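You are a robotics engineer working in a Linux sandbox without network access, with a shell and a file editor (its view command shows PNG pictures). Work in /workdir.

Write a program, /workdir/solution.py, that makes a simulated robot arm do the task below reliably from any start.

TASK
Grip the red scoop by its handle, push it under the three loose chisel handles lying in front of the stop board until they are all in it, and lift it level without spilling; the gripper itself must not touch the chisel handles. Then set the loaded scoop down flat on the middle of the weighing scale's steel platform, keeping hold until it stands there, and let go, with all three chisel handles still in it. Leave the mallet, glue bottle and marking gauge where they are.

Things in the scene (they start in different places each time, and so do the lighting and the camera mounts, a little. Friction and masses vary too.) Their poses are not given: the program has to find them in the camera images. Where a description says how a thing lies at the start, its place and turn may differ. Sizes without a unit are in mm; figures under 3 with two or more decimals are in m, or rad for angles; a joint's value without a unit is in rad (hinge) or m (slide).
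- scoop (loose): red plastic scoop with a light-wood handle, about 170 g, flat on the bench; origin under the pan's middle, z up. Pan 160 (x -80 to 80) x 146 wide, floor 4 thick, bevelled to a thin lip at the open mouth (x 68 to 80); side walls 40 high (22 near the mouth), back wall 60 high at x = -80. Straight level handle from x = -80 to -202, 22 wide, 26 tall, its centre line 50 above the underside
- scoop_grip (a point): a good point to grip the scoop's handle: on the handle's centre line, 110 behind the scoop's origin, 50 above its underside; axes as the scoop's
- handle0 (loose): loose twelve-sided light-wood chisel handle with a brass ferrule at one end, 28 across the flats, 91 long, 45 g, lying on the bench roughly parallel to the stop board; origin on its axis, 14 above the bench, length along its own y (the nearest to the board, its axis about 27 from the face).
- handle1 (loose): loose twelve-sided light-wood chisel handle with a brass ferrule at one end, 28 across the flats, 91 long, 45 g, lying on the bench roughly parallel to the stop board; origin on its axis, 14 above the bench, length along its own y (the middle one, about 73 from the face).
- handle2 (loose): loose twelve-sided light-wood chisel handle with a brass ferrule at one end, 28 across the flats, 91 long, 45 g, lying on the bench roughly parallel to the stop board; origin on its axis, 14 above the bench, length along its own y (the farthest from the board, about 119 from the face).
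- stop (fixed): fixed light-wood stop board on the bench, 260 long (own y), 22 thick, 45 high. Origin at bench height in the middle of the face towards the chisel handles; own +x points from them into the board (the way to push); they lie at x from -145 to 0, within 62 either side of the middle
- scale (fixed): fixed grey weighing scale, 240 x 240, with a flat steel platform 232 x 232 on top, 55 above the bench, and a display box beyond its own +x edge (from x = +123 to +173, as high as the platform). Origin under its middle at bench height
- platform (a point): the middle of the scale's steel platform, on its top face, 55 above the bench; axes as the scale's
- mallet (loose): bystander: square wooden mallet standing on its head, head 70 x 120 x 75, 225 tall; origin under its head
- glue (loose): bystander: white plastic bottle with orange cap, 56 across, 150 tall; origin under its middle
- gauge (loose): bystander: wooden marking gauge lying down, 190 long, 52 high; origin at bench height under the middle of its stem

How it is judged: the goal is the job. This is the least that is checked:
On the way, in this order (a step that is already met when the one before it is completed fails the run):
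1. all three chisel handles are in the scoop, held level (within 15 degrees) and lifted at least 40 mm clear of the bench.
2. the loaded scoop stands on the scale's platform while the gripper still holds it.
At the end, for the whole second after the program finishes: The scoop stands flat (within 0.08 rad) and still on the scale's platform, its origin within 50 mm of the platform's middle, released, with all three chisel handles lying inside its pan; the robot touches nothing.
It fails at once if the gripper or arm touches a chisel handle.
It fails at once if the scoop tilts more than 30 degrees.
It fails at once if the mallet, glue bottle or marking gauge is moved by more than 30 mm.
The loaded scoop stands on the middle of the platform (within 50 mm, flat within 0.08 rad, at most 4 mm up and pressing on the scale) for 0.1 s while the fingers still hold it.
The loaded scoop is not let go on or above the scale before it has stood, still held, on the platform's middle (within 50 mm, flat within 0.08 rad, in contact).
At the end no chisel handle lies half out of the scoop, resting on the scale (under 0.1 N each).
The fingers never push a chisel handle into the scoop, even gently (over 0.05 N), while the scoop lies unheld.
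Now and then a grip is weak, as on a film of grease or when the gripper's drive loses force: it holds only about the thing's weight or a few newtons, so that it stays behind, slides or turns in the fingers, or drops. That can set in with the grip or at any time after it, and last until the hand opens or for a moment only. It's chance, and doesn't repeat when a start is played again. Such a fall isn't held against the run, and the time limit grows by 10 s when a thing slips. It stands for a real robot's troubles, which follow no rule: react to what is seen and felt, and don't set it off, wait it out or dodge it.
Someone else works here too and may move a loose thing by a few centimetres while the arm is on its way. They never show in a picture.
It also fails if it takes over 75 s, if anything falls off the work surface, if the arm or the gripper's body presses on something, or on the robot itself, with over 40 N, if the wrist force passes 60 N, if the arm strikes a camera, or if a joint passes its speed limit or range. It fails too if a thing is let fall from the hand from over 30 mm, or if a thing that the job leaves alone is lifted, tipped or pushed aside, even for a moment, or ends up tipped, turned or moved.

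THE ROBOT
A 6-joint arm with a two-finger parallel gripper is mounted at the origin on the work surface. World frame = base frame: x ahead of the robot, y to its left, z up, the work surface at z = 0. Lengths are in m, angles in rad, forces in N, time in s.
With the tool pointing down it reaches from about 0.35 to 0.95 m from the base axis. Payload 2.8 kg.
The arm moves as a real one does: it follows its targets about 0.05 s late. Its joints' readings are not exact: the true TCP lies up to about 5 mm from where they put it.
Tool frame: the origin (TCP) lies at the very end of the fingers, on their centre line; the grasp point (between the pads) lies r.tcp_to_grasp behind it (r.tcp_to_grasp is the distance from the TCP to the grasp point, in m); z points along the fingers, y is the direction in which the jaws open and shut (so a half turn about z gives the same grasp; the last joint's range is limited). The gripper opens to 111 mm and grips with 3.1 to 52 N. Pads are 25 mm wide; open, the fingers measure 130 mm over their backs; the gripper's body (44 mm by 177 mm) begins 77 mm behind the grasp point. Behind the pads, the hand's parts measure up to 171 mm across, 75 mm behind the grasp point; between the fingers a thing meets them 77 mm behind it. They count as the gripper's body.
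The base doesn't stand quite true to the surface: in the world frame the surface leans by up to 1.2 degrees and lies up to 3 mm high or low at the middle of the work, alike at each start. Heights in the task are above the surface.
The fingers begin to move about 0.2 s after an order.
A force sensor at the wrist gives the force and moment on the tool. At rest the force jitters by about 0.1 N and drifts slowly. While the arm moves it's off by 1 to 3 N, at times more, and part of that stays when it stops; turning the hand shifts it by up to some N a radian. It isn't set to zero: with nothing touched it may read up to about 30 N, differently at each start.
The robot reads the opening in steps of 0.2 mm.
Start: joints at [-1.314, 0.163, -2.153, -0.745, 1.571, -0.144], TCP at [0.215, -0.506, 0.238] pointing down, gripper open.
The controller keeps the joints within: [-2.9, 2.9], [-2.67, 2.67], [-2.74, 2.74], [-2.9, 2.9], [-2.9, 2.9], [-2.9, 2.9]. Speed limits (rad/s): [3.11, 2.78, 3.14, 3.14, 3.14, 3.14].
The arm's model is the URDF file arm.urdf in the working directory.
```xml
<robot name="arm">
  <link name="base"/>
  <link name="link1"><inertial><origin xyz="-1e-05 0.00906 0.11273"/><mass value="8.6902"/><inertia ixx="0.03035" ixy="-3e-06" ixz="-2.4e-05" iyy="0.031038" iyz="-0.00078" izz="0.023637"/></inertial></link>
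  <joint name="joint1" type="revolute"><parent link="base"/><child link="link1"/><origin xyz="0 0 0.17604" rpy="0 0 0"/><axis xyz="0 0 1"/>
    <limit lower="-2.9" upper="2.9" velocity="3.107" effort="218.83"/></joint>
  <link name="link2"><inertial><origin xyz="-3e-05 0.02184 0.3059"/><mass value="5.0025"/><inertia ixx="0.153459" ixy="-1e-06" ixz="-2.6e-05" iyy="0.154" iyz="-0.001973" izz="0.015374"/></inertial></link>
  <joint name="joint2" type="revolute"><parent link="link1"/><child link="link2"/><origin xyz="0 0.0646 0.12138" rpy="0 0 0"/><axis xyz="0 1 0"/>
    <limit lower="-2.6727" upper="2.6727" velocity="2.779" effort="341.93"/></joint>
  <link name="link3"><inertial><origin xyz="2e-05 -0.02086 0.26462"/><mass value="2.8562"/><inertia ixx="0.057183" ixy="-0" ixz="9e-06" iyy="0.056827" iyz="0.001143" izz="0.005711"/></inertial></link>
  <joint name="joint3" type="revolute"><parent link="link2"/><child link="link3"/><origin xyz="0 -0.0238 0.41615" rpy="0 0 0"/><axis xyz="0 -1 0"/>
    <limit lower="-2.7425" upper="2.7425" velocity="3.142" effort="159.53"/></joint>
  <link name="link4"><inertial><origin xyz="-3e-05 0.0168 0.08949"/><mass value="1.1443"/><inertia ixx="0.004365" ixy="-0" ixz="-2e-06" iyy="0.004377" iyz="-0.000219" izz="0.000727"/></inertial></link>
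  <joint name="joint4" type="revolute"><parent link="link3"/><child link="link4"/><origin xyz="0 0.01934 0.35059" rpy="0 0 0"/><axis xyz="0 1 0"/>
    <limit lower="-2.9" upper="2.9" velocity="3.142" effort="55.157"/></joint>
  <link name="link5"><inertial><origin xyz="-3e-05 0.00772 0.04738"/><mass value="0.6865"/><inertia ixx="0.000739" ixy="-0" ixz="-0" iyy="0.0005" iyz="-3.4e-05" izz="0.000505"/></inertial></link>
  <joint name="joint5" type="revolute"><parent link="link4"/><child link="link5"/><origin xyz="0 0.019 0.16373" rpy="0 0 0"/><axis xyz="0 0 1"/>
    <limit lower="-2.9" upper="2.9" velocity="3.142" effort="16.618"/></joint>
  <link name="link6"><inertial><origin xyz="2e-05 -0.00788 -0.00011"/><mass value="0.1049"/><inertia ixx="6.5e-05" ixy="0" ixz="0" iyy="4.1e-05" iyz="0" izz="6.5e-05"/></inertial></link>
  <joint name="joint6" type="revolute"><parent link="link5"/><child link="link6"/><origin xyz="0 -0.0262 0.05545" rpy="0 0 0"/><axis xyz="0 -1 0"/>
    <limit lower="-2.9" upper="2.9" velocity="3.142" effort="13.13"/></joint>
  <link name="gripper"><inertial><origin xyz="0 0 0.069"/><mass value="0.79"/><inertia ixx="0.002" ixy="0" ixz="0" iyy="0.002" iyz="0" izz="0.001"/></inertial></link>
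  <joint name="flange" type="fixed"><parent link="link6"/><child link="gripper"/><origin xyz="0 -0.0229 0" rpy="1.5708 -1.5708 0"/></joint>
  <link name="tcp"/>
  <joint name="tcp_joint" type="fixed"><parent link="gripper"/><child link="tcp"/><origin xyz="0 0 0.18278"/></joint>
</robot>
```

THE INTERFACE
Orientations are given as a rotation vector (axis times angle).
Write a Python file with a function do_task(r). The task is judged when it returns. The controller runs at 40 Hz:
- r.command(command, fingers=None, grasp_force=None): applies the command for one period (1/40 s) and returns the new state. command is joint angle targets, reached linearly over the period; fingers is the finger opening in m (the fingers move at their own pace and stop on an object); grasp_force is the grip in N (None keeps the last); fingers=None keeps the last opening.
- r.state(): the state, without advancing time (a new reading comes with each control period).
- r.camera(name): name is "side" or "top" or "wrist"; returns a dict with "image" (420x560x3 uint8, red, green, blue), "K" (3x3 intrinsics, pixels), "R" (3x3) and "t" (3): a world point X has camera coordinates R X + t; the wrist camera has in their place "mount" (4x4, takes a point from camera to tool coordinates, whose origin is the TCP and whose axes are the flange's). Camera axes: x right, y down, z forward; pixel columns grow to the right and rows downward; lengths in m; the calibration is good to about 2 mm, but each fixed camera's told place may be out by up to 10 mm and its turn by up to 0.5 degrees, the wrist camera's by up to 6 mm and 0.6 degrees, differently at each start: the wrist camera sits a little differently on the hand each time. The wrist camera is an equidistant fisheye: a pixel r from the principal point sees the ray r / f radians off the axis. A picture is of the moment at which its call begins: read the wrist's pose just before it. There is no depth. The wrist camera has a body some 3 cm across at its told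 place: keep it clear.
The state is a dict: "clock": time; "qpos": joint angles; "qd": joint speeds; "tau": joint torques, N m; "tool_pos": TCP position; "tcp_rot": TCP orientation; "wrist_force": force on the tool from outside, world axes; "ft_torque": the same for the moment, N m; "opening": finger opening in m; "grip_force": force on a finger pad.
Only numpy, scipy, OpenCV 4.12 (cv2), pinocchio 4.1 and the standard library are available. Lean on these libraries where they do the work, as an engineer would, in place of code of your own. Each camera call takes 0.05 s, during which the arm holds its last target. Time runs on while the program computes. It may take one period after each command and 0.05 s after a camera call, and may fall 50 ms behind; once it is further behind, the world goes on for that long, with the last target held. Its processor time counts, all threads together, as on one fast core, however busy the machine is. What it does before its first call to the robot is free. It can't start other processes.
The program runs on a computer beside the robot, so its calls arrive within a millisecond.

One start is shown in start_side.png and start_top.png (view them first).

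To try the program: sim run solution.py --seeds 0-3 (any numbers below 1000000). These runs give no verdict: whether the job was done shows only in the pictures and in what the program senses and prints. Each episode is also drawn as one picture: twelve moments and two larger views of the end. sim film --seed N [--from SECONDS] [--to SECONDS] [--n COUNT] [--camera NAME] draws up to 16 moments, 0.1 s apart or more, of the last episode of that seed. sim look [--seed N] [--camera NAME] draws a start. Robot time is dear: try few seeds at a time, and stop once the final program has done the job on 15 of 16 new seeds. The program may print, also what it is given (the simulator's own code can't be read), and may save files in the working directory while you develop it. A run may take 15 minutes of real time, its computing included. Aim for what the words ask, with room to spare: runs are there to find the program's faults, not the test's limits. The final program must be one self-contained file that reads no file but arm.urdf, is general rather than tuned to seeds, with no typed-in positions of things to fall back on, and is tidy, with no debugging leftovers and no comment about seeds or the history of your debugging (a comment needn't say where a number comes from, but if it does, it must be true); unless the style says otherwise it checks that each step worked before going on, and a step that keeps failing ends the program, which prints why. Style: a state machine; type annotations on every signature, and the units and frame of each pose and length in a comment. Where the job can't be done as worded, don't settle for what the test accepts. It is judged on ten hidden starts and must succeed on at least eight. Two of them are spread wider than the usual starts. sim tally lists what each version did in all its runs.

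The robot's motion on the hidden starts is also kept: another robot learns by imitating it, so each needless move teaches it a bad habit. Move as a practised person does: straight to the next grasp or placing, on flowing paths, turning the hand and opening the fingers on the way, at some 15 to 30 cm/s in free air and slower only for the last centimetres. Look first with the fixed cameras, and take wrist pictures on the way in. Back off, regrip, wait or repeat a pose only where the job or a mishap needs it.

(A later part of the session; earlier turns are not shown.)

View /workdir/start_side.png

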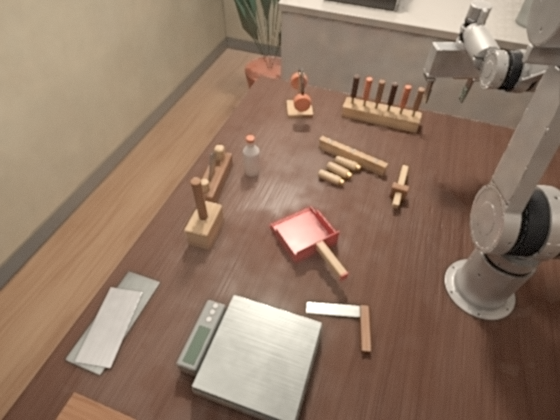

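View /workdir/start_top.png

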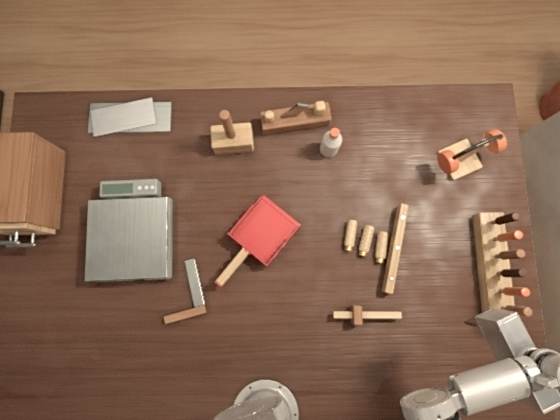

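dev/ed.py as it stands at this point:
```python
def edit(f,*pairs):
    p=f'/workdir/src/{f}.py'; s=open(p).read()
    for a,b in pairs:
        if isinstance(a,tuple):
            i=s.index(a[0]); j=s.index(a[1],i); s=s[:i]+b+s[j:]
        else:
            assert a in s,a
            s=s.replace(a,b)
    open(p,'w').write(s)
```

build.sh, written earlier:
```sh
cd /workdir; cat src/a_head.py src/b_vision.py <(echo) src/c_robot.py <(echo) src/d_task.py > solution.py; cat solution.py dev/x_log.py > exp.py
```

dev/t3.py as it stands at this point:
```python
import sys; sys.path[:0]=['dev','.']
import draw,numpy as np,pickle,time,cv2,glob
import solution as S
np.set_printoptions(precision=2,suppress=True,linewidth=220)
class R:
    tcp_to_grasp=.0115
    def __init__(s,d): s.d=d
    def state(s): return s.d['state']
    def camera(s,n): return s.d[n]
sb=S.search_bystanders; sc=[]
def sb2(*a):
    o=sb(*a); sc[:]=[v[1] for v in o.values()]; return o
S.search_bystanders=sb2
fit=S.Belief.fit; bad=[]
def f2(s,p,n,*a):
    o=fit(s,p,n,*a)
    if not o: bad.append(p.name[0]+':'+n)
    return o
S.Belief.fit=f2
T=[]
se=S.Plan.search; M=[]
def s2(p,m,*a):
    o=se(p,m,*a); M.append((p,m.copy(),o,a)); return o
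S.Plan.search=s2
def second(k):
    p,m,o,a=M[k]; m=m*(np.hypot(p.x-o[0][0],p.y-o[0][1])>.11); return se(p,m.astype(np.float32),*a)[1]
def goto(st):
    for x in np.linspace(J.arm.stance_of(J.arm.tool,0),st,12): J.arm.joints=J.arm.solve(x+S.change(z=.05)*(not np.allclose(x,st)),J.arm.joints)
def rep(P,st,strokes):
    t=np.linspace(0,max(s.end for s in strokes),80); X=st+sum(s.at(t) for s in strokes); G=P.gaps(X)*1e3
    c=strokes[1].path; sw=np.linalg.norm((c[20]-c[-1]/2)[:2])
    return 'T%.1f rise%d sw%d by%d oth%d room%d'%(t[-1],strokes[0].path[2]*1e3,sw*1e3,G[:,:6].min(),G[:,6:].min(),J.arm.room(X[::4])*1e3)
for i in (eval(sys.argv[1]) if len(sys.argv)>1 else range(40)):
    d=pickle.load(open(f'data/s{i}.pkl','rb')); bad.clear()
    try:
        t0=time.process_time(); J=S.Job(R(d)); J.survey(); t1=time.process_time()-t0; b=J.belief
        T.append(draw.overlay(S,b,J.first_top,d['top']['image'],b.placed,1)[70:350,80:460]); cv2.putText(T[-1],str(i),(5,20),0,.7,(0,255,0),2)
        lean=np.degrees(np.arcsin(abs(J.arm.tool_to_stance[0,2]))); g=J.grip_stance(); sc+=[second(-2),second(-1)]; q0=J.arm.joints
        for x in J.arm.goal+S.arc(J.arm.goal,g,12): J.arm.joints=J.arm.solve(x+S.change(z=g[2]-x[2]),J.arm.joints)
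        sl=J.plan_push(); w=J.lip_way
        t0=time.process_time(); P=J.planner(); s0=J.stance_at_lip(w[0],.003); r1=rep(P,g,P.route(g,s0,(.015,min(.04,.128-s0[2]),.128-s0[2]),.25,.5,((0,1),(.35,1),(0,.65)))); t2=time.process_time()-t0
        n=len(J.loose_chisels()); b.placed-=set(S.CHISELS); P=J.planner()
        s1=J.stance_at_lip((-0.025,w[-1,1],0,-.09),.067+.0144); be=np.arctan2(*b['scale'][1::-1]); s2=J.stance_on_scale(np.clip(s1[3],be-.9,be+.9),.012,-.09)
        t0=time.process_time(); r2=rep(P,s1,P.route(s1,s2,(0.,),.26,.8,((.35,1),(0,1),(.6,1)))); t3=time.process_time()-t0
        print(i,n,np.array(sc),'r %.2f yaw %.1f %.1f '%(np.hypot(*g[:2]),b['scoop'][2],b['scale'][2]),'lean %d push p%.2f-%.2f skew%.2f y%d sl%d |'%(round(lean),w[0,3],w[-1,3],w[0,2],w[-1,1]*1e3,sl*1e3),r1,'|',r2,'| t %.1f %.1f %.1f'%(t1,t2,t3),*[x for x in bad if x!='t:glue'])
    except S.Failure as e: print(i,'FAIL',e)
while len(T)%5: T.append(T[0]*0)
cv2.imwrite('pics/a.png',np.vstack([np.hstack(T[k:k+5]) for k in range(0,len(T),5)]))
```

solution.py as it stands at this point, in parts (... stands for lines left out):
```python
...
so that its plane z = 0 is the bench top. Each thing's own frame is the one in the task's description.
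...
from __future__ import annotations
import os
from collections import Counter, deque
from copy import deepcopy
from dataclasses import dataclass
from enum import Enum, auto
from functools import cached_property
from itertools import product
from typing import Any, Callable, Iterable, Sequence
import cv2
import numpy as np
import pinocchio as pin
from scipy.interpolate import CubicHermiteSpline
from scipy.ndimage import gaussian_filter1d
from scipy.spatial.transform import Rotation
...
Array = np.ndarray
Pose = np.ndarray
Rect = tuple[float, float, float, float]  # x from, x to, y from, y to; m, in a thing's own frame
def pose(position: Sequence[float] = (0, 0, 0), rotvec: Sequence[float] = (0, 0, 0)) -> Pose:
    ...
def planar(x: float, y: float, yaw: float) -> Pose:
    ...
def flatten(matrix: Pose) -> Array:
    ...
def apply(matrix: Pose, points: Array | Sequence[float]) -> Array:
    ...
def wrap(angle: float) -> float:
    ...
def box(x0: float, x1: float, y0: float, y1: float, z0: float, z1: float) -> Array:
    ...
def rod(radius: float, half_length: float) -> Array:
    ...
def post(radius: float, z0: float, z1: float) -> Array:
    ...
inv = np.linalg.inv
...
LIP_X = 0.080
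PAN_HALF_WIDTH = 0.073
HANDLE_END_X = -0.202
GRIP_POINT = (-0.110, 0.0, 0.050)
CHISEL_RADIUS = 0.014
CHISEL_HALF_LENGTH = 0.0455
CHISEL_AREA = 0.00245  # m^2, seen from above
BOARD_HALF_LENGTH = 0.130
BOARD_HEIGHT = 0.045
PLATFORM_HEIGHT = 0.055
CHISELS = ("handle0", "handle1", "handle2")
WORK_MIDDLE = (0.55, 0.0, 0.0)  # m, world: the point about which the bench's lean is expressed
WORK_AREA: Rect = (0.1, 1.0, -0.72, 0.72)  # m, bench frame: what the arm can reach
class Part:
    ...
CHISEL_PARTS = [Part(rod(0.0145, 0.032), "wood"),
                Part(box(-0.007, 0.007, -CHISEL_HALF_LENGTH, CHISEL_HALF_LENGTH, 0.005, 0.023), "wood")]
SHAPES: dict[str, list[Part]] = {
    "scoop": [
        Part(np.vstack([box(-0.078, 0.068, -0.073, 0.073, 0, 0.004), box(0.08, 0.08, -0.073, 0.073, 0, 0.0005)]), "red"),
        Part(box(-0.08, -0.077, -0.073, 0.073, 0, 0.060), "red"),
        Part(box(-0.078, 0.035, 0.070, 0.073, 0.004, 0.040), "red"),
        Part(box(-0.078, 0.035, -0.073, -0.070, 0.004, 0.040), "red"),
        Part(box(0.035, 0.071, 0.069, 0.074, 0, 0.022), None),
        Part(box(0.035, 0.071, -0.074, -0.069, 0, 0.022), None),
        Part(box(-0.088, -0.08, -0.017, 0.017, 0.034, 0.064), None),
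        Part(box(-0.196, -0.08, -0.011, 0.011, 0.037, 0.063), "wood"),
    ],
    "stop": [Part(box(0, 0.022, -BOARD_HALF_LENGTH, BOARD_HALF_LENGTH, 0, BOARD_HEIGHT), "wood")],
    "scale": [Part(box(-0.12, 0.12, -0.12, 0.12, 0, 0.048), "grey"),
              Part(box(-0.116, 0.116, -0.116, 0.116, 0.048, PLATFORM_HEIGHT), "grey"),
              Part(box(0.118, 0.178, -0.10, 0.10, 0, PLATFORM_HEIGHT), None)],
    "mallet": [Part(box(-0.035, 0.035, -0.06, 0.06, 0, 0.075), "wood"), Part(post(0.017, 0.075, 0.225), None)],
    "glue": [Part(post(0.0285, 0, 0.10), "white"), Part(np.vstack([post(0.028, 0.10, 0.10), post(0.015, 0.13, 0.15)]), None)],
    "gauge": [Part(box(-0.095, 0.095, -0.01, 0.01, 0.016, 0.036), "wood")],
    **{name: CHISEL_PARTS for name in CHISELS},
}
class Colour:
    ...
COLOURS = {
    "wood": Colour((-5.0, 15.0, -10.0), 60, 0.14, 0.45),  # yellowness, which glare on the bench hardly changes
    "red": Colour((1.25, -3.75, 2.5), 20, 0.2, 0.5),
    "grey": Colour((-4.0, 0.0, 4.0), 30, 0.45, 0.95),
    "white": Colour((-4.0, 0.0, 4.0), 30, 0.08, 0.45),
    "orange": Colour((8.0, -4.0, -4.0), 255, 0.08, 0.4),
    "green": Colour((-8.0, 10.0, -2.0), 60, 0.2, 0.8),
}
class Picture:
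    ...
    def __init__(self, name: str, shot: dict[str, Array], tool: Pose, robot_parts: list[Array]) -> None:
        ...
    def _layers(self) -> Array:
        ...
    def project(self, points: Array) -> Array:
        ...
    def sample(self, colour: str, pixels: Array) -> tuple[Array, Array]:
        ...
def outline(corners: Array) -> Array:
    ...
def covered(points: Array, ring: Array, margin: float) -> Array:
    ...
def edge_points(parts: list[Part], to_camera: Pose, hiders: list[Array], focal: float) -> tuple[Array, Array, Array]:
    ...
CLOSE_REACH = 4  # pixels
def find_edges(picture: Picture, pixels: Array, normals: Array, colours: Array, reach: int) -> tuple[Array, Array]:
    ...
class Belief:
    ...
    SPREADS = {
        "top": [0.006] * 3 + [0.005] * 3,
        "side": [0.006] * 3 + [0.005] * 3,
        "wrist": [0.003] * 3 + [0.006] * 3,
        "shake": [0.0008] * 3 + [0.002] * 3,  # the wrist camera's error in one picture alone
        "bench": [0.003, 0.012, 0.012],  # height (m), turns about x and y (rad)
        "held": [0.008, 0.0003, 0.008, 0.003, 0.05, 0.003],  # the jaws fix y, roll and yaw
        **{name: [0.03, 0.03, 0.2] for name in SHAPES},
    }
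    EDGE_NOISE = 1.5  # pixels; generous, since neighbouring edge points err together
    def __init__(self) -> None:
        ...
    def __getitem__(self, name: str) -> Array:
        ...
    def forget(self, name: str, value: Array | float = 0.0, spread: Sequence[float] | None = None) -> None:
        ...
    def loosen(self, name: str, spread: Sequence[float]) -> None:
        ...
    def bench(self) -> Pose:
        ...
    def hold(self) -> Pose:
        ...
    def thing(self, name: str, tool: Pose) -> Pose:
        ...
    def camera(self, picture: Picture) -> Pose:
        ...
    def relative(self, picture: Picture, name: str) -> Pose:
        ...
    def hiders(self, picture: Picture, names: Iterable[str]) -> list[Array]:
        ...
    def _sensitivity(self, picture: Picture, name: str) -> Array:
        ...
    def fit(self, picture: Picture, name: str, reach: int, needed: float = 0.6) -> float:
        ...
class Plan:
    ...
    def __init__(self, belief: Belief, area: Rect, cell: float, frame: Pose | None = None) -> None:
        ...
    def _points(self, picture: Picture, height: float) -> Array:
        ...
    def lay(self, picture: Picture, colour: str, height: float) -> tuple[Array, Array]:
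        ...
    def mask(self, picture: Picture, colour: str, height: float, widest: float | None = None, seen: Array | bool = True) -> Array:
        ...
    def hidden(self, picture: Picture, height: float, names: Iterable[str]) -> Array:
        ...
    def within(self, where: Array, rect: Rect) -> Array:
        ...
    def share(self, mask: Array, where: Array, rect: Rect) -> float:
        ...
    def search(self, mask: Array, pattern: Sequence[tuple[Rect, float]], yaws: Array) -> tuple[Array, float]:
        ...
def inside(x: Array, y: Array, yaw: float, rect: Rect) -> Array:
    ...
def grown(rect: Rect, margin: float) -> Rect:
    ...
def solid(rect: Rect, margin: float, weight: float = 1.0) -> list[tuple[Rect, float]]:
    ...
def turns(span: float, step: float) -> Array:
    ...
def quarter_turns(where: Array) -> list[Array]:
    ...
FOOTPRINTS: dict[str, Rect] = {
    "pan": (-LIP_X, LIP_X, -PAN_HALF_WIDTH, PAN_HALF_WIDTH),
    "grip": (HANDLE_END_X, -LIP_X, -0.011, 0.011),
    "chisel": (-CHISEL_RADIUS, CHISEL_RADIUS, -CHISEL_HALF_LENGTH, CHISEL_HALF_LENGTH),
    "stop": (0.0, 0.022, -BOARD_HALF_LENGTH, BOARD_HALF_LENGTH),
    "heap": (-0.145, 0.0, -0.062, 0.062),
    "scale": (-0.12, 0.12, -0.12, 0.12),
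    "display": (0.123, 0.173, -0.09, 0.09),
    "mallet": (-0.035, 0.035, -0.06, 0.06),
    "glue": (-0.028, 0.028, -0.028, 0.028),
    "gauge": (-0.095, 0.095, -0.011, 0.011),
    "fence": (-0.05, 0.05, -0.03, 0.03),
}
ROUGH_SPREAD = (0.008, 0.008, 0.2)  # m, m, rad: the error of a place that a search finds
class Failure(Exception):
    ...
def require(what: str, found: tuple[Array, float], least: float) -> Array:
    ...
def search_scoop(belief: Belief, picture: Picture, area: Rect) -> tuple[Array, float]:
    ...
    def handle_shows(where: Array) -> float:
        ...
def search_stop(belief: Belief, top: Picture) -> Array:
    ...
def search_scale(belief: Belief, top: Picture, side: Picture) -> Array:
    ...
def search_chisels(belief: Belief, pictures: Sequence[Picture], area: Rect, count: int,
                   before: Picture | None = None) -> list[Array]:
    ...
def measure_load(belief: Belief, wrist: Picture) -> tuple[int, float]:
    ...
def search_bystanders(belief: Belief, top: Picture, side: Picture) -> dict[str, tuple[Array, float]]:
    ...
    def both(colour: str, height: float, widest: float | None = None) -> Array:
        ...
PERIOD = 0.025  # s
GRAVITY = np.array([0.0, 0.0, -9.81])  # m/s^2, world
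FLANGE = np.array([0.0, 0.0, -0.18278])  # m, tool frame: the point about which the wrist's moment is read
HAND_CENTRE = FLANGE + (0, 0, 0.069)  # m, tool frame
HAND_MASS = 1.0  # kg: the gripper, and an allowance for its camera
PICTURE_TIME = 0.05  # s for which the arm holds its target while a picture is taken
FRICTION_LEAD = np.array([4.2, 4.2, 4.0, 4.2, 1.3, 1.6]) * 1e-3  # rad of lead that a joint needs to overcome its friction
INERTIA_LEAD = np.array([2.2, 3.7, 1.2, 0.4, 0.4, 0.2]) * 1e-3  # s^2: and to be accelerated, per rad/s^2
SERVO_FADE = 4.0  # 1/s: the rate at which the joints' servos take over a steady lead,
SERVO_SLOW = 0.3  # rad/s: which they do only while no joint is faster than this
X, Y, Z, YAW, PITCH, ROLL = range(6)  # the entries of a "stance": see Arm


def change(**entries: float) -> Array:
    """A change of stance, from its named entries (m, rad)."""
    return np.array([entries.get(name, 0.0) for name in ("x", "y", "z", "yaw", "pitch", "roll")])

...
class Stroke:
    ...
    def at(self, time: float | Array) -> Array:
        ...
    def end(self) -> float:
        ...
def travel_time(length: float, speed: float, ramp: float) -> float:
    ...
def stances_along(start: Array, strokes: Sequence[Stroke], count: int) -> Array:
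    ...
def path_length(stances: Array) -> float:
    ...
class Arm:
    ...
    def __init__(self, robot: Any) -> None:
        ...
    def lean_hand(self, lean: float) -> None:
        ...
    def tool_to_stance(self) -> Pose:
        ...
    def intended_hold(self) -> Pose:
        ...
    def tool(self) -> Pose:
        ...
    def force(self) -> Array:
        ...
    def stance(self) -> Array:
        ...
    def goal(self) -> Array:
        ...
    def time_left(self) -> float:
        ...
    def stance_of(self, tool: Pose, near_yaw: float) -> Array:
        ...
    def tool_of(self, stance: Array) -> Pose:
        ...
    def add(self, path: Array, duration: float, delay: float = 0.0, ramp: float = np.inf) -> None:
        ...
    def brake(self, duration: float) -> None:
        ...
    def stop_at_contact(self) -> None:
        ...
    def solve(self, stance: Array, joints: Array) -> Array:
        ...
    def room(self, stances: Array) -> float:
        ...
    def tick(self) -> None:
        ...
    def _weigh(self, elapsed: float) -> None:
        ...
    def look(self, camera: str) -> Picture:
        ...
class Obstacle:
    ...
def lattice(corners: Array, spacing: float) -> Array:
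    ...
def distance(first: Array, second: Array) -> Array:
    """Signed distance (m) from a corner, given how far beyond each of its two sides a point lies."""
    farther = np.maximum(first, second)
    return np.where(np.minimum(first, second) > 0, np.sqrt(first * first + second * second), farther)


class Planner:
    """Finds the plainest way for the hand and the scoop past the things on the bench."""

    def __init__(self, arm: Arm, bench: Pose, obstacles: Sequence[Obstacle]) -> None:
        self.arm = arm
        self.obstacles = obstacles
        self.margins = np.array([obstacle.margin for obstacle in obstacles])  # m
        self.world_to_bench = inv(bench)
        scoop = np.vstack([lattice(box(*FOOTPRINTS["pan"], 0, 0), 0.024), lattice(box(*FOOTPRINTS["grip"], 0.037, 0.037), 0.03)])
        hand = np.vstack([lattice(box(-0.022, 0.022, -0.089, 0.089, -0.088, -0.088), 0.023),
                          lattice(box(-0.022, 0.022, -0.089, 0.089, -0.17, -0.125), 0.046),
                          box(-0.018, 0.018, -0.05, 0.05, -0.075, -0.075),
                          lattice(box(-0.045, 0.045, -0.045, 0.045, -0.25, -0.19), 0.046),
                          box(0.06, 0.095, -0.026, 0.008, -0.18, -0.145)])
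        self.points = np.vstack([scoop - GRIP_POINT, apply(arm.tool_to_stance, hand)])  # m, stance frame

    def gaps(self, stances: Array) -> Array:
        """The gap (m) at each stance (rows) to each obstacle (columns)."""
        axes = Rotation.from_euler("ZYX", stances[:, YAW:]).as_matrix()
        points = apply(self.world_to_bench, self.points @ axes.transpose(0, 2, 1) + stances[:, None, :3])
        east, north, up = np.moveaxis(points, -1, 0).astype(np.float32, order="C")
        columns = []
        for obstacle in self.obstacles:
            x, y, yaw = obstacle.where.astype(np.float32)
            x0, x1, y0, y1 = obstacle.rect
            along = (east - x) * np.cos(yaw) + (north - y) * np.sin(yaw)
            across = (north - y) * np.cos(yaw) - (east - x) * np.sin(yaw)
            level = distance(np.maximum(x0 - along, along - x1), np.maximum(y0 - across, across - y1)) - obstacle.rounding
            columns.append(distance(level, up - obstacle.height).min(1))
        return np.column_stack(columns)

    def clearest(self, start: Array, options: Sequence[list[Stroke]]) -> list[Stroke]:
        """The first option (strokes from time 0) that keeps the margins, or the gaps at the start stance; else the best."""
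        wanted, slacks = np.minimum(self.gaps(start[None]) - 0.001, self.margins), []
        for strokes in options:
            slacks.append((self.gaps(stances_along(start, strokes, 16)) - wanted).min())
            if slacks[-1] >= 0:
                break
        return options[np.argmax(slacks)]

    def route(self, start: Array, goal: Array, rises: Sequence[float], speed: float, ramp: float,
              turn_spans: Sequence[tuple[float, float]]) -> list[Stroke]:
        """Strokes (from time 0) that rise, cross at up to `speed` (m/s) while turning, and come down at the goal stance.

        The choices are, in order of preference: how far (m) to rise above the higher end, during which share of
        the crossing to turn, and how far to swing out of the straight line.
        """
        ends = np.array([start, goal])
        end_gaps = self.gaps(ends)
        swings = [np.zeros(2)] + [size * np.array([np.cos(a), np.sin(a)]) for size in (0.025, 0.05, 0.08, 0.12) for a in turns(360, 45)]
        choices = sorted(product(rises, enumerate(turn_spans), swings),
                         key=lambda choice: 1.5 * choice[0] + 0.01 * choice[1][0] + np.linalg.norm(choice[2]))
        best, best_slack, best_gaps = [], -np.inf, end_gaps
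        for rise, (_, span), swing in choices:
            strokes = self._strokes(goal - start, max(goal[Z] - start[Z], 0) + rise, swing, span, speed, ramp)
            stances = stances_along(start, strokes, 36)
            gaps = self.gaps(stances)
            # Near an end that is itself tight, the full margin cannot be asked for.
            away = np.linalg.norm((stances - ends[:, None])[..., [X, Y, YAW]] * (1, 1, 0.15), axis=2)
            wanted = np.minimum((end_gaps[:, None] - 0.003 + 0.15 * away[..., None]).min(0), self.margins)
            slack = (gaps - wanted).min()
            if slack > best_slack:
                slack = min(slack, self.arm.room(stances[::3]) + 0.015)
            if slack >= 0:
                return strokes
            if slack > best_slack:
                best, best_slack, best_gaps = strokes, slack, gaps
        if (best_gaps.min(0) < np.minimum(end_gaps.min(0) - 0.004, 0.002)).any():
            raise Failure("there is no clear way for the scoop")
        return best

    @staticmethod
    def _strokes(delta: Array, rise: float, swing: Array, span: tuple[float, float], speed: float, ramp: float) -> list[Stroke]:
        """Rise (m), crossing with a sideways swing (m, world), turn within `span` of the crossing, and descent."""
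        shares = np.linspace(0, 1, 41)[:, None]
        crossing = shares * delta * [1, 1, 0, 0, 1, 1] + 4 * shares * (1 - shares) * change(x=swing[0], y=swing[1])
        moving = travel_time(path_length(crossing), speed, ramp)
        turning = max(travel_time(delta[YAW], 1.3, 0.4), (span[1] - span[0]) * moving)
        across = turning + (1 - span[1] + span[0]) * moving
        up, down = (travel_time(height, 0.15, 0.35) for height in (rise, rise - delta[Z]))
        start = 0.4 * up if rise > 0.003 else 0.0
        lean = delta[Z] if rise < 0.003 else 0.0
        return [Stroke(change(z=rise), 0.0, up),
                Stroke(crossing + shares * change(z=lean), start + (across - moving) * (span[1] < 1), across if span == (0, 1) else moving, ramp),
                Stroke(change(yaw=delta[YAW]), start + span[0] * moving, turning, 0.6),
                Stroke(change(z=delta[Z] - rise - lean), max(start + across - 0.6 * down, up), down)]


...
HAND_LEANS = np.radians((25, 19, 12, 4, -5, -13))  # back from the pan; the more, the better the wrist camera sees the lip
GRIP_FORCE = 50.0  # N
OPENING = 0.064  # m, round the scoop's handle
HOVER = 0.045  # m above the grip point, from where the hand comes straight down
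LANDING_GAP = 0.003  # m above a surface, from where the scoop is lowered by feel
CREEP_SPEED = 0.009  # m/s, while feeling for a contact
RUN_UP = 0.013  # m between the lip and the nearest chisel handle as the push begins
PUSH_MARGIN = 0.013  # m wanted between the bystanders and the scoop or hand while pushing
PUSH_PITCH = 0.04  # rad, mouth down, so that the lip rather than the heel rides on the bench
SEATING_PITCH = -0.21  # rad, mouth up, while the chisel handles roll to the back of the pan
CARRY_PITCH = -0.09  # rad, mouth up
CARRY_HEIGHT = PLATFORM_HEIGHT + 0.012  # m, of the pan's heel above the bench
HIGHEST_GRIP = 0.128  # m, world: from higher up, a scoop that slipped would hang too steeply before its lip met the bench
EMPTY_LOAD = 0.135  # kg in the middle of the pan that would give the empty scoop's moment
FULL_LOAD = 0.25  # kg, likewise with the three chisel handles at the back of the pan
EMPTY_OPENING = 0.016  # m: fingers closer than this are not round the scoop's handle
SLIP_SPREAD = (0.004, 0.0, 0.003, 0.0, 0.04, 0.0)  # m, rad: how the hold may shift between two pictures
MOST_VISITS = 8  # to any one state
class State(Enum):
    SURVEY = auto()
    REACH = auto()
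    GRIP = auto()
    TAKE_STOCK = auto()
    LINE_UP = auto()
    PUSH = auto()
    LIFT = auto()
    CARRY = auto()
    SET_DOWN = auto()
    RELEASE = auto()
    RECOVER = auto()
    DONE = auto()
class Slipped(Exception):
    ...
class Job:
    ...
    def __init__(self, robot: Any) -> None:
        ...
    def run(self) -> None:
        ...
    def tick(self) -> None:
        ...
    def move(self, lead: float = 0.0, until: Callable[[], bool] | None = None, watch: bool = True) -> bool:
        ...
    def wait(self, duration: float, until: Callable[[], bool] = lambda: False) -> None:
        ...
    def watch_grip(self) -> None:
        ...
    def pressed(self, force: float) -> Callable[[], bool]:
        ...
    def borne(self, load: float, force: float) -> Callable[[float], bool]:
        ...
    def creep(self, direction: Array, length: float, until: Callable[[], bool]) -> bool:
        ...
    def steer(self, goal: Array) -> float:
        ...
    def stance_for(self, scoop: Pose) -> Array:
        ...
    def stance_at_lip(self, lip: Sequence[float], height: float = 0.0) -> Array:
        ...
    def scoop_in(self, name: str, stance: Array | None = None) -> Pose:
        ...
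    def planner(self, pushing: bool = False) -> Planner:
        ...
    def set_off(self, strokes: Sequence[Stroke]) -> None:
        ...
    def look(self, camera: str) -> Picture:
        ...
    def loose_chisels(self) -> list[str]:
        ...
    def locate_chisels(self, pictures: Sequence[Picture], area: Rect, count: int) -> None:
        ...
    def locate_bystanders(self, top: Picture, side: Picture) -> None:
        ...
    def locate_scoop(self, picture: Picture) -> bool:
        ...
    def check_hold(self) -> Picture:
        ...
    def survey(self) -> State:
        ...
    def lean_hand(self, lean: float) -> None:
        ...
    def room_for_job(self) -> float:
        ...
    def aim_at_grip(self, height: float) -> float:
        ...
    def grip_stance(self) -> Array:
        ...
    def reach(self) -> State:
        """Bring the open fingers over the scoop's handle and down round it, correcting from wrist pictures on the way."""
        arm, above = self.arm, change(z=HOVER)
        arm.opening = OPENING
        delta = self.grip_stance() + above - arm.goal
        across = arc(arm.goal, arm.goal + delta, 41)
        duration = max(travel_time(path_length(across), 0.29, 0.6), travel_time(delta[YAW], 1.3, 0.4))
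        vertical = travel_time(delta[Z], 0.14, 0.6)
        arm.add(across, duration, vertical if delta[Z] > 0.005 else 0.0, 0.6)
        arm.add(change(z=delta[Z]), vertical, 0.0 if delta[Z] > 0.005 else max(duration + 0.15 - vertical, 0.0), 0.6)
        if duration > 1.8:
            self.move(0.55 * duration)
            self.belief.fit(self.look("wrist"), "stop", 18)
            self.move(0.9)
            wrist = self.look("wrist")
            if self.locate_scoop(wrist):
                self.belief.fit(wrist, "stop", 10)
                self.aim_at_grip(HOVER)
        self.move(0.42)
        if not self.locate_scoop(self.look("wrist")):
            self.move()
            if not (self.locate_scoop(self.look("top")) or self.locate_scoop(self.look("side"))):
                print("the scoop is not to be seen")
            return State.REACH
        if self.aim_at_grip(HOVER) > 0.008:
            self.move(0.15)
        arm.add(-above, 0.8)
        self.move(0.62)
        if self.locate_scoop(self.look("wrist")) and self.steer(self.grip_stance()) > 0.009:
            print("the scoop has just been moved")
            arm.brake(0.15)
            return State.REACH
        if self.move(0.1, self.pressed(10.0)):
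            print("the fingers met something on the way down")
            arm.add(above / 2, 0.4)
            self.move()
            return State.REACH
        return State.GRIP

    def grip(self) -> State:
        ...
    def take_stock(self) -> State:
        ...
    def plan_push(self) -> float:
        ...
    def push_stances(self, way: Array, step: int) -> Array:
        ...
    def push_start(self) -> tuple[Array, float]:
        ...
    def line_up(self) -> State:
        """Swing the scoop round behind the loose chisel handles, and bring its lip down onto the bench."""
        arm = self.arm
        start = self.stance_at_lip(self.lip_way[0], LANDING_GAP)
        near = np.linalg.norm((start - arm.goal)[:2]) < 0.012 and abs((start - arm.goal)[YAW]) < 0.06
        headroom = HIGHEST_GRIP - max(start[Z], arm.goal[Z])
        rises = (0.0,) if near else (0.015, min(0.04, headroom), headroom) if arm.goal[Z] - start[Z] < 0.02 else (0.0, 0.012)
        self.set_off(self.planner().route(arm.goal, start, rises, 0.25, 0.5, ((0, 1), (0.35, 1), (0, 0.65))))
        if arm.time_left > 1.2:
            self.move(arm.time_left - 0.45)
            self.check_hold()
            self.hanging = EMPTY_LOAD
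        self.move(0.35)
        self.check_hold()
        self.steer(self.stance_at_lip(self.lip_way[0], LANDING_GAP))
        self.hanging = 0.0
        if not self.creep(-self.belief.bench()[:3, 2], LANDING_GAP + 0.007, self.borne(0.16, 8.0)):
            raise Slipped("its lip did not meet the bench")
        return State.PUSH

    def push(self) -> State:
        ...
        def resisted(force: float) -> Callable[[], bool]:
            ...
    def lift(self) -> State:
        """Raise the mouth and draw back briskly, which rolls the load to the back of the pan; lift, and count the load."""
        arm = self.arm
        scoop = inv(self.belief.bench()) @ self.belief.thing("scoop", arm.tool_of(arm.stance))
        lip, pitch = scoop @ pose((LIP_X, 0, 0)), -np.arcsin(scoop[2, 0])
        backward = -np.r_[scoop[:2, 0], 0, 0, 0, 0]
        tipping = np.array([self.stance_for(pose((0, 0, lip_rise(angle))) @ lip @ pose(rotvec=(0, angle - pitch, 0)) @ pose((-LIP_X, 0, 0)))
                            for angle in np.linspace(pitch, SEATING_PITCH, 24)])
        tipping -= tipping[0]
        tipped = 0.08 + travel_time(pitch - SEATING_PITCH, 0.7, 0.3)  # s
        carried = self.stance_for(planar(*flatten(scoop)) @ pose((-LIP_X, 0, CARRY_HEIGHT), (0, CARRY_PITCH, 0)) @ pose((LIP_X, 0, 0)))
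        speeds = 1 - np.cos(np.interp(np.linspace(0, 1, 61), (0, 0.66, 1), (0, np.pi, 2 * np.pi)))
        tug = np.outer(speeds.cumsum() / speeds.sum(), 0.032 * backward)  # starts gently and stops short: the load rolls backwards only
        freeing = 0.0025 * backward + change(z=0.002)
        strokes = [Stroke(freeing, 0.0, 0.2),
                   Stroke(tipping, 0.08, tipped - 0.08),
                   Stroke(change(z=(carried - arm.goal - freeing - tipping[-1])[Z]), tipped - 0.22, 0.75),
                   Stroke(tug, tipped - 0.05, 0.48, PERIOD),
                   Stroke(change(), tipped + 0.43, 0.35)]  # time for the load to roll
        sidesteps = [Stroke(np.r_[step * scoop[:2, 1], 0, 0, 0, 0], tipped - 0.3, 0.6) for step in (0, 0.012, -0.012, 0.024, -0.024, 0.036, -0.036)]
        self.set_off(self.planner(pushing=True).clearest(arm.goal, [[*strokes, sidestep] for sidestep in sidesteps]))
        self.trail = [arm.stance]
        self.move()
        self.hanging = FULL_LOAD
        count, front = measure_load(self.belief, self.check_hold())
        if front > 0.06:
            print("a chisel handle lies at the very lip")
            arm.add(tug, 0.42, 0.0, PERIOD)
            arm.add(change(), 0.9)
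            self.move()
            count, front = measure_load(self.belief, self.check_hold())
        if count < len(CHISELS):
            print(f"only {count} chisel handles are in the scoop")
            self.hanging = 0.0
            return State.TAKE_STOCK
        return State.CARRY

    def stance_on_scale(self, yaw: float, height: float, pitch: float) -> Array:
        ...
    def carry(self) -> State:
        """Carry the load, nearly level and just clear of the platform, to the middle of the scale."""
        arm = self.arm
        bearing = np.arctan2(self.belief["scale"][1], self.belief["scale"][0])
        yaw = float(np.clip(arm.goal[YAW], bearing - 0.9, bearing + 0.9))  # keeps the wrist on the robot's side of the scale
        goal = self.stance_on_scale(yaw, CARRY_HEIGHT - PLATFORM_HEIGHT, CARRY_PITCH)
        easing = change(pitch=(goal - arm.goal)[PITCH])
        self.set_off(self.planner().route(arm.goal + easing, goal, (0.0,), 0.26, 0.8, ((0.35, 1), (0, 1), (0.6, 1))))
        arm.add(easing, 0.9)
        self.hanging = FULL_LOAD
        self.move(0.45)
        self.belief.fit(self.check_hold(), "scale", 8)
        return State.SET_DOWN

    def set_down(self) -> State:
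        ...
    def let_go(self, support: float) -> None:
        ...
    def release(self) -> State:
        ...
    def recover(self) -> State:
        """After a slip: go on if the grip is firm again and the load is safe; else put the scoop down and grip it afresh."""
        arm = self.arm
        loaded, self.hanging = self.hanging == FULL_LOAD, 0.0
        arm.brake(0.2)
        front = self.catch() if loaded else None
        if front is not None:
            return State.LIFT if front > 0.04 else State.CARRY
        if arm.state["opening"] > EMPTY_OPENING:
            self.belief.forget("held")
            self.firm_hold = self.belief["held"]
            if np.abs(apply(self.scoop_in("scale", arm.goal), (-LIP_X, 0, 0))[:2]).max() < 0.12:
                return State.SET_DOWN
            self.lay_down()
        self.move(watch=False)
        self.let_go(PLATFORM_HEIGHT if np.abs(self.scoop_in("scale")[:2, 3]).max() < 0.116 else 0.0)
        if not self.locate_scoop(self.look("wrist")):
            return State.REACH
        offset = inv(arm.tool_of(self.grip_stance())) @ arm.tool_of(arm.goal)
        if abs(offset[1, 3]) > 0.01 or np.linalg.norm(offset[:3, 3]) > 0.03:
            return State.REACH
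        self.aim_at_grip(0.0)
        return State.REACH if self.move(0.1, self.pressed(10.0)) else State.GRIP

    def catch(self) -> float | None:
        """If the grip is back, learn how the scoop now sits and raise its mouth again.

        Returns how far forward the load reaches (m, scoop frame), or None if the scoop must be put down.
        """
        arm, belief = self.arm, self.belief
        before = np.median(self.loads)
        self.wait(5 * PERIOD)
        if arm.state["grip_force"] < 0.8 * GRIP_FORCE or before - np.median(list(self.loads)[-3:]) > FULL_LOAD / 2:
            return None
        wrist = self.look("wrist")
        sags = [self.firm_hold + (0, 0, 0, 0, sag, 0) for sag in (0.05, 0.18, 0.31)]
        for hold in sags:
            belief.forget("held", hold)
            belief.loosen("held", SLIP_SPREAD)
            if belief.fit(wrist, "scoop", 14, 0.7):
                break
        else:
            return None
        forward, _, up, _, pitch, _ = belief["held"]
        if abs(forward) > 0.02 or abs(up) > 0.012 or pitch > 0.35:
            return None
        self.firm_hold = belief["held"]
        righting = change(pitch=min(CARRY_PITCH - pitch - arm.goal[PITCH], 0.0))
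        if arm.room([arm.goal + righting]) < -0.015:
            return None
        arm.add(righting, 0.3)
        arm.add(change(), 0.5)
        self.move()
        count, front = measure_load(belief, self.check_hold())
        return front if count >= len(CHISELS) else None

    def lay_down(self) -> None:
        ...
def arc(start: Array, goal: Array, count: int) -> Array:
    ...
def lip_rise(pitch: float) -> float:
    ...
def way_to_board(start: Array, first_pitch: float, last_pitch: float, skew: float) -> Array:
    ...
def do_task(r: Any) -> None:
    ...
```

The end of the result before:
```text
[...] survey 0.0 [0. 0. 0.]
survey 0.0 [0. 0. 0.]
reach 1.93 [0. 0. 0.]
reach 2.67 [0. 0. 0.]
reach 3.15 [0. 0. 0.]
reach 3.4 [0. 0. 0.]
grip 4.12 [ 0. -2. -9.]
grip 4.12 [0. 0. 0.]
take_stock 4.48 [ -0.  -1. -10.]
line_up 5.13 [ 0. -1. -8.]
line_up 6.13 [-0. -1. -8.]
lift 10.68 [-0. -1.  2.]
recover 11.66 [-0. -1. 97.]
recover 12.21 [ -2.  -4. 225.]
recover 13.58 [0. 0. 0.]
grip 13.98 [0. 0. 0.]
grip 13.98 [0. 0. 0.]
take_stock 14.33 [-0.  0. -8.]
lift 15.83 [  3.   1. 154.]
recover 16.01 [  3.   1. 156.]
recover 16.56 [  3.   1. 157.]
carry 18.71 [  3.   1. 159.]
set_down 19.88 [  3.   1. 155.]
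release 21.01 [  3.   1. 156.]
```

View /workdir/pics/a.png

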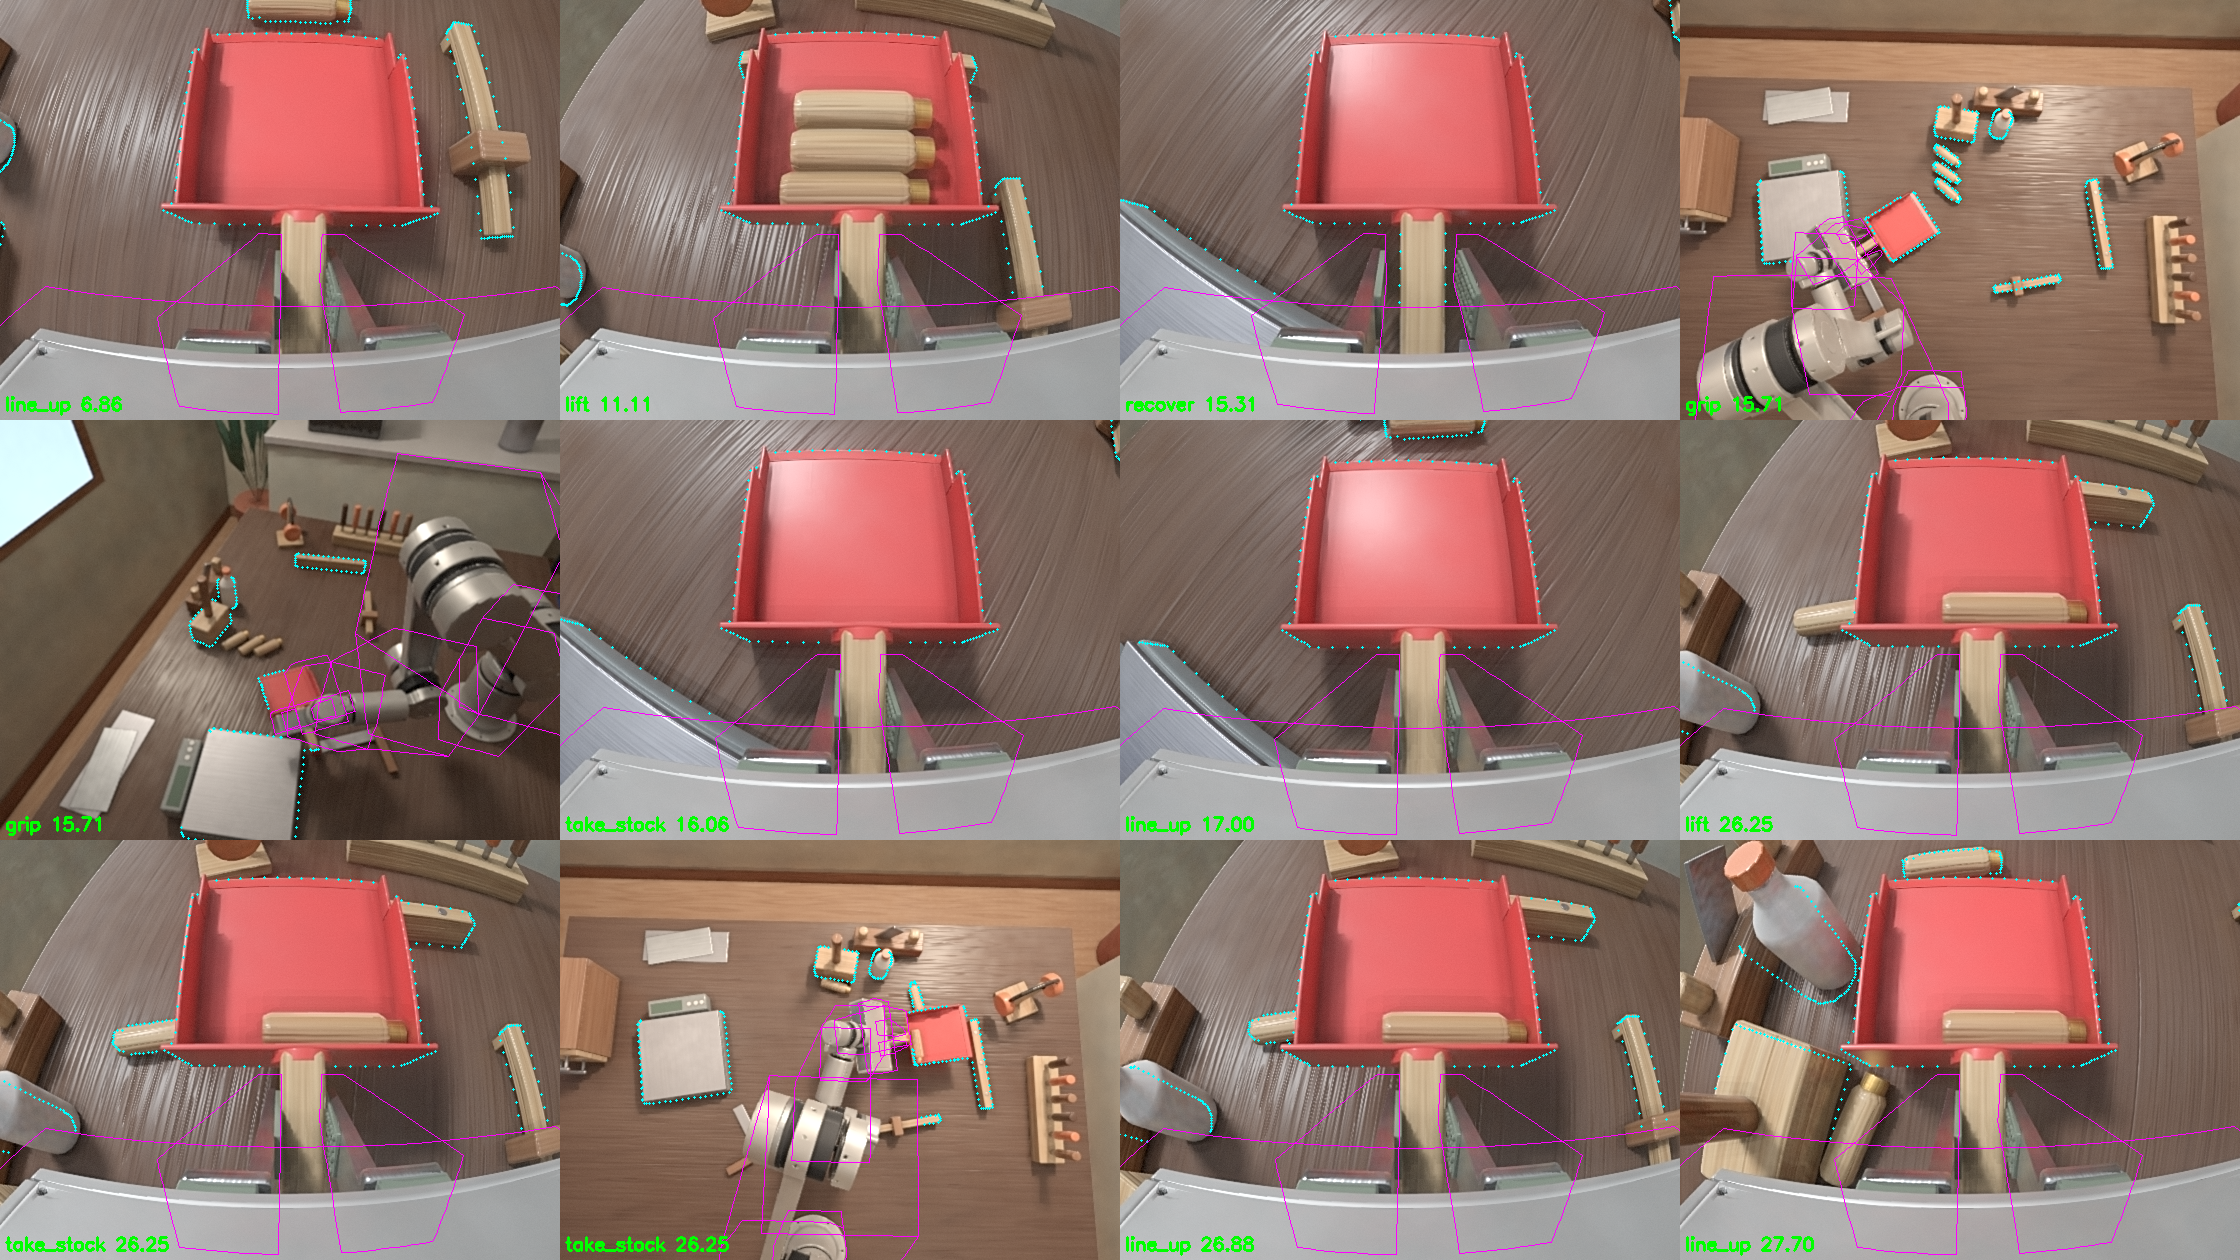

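```bash
cd /workdir; python - <<'E'
import sys; sys.path.insert(0,'dev')
from ed import edit
edit('c_robot',
(('    def route(self','        ends = np.array([start, goal])'),'''    def route(self, start: Array, goal: Array, pivot: float, rises: Sequence[float], ramp: float,
              turn_spans: Sequence[tuple[float, float]]) -> list[Stroke]:
        """Strokes (from time 0) that rise, cross while turning, and come down at the goal stance.

        The turn is about a point `pivot` (m) ahead of the grasp point; the crossing speeds up within `ramp` (s).
        The choices are, in order of preference: how far (m) to rise above the higher end, during which share of
        the crossing to turn, and how far to swing out of the straight line.
        """
        yaws = np.linspace(start[YAW], goal[YAW], 41)
        turn = np.column_stack([-pivot * np.cos(yaws), -pivot * np.sin(yaws), 0 * yaws, yaws, 0 * yaws, 0 * yaws])
        turn -= turn[0]
'''),
('self._strokes(goal - start, max(goal[Z] - start[Z], 0) + rise, swing, span, speed, ramp)','self._strokes(goal - start - turn[-1], turn, max(goal[Z] - start[Z], 0) + rise, swing, span, ramp)'),
(('    def _strokes(','        shares = np.linspace(0, 1, 41)[:, None]'),'''    def _strokes(delta: Array, turn: Array, rise: float, swing: Array, span: tuple[float, float], ramp: float) -> list[Stroke]:
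        """Rise (m), crossing by `delta` with a sideways swing (m, world), `turn` within `span` of the crossing, and descent."""
'''),
('path_length(crossing), speed, ramp','path_length(crossing), CARRY_SPEED, ramp'),
('travel_time(delta[YAW], 1.3, 0.4), (span','travel_time(turn[-1, YAW], TURN_SPEED, 0.4), (span'),
('Stroke(change(yaw=delta[YAW]), start +','Stroke(turn, start +'),
('X, Y, Z, YAW','CARRY_SPEED = 0.26  # m/s, with the scoop in hand\nTURN_SPEED = 1.3  # rad/s\nX, Y, Z, YAW'),
)
edit('d_task',
('route(arm.goal, start, rises, 0.25, 0.5,','route(arm.goal, start, 0.0, rises, 0.5,'),
('''        self.set_off(self.planner().route(arm.goal + easing, goal, (0.0,), 0.26, 0.8, ((0.35, 1), (0, 1), (0.6, 1))))
''','''        # Turning late keeps the mouth towards the board, so that anything spilt can be scooped up again.
        self.set_off(self.planner().route(arm.goal + easing, goal, -GRIP_POINT[0], (0.0,), 0.8, ((0.5, 1), (0.3, 1), (0, 1))))
'''),
('travel_time(delta[YAW], 1.3, 0.4)','travel_time(delta[YAW], TURN_SPEED, 0.4)'),
('''        self.trail = [arm.stance]
        self.move()
        self.hanging = FULL_LOAD''','''        self.trail, self.hanging = [arm.stance], 0.0
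        self.move()
        self.hanging = FULL_LOAD'''),
('''        count, front = measure_load(belief, self.check_hold())
        return front''','''        self.hanging = FULL_LOAD
        count, front = measure_load(belief, self.check_hold())
        return front'''),
('''            return State.LIFT if front > 0.04 else State.CARRY
''','''            return State.LIFT if front > 0.04 else State.CARRY
        self.hanging = 0.0
'''),
('loaded, self.hanging = self.hanging == FULL_LOAD, 0.0','loaded, self.hanging = self.hanging == FULL_LOAD, 0.0'),
)
s=open('dev/t3.py').read().replace('P.route(g,s0,(','P.route(g,s0,0,(').replace('),.25,.5,','),.5,').replace('P.route(s1,s2,(0.,),.26,.8,((.35,1),(0,1),(.6,1)))','P.route(s1,s2,.11,(0.,),.8,((.5,1),(.3,1),(0,1)))').replace('(-0.025,w[-1,1]','(-0.035,w[-1,1]')
s=s.replace("return 'T%.1f","v=np.linalg.norm(np.diff(X[:,:3],axis=0),axis=1).max()/t[1]\n    return 'v%.2f '%v+'T%.1f"); open('dev/t3.py','w').write(s)
E
bash dev/build.sh; OMP_NUM_THREADS=1 python dev/t3.py | cut -d'|' -f3,4 | cut -c1-62| cat -n | paste - -
```

```text
     1	 v0.30 T3.3 rise0 sw0 by31 oth11 room83 | t 0.9 0.3 0.0	     2	 v0.26 T2.7 rise0 sw80 by19 oth11 room28 | t 0.7 0.0 0.1 s:sco
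     3	 v0.32 T2.9 rise0 sw0 by25 oth11 room69 | t 0.6 0.0 0.0	     4	 v0.29 T2.9 rise0 sw0 by83 oth11 room59 | t 0.6 0.0 0.0
     5	 v0.30 T3.0 rise0 sw50 by35 oth12 room96 | t 0.8 0.1 0.1	     6	 v0.28 T2.7 rise1 sw0 by27 oth12 room127 | t 0.6 0.0 0.0
     7	 v0.27 T3.0 rise0 sw0 by35 oth11 room124 | t 0.7 0.0 0.0 s:glu	     8	 v0.31 T3.4 rise0 sw50 by32 oth12 room123 | t 1.4 0.0 0.1
     9	 v0.26 T2.8 rise0 sw0 by77 oth11 room27 | t 0.7 0.1 0.0 s:gaug	    10	 v0.27 T2.7 rise2 sw25 by20 oth12 room128 | t 0.7 0.0 0.0
    11	 v0.29 T3.0 rise0 sw0 by39 oth11 room119 | t 0.7 0.0 0.0	    12	 v0.27 T2.7 rise0 sw0 by120 oth11 room49 | t 0.7 0.1 0.0 s:sco
    13	 v0.26 T2.9 rise0 sw0 by80 oth12 room96 | t 0.6 0.0 0.0 s:stop	    14	 v0.31 T3.0 rise0 sw0 by26 oth12 room126 | t 0.7 0.1 0.0
    15	 v0.26 T3.7 rise0 sw0 by47 oth11 room57 | t 0.6 0.0 0.0 s:mall	    16	 v0.30 T2.8 rise0 sw0 by75 oth11 room86 | t 0.6 0.0 0.0
    17	 v0.28 T3.3 rise0 sw25 by26 oth12 room100 | t 0.7 0.0 0.1	    18	 v0.28 T3.4 rise0 sw0 by77 oth12 room125 | t 0.7 0.0 0.0
    19	 v0.34 T3.7 rise0 sw0 by60 oth11 room100 | t 0.6 0.0 0.0 s:glu	    20	 v0.35 T3.6 rise0 sw0 by50 oth11 room82 | t 0.7 0.1 0.0 s:glue
    21	 v0.26 T3.4 rise0 sw0 by44 oth11 room87 | t 0.7 0.0 0.0	    22	 v0.33 T3.3 rise2 sw0 by71 oth12 room70 | t 0.6 0.0 0.0
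    23	 v0.26 T3.0 rise2 sw0 by57 oth12 room21 | t 0.7 0.0 0.0	    24	 v0.35 T3.1 rise0 sw0 by88 oth12 room25 | t 0.6 0.1 0.0 s:glue
    25	 v0.29 T2.8 rise0 sw0 by-6 oth12 room126 | t 3.0 0.0 0.0	    26	 v0.31 T3.3 rise0 sw0 by32 oth11 room120 | t 0.7 0.1 0.0
    27	 v0.28 T3.1 rise0 sw0 by27 oth11 room169 | t 0.7 0.0 0.0	    28	 v0.26 T2.6 rise0 sw0 by93 oth11 room79 | t 0.8 0.0 0.0
    29	 v0.30 T3.7 rise0 sw0 by21 oth12 room97 | t 2.3 0.0 0.0	    30	 v0.26 T3.1 rise0 sw25 by38 oth11 room104 | t 0.7 0.1 0.0 s:gl
    31	 v0.30 T3.8 rise0 sw0 by57 oth11 room95 | t 0.7 0.0 0.0	    32	 v0.28 T3.4 rise0 sw0 by55 oth11 room166 | t 0.7 0.0 0.0
    33	 v0.26 T3.2 rise1 sw0 by36 oth12 room97 | t 0.7 0.0 0.0	    34	 v0.32 T3.7 rise1 sw0 by32 oth12 room120 | t 1.7 0.0 0.0 s:sco
    35	 v0.29 T3.1 rise0 sw0 by48 oth11 room83 | t 0.7 0.1 0.0 s:glue	    36	 v0.27 T2.7 rise0 sw0 by74 oth11 room46 | t 0.7 0.0 0.0
    37	 v0.27 T3.3 rise0 sw50 by37 oth11 room122 | t 0.7 0.0 0.1	    38	 v0.28 T3.1 rise0 sw0 by121 oth11 room123 | t 0.7 0.0 0.0
    39	 v0.26 T2.7 rise0 sw0 by63 oth11 room41 | t 0.7 0.0 0.0	    40	 v0.29 T3.4 rise0 sw80 by32 oth11 room168 | t 0.7 0.0 0.1 s:sc
```

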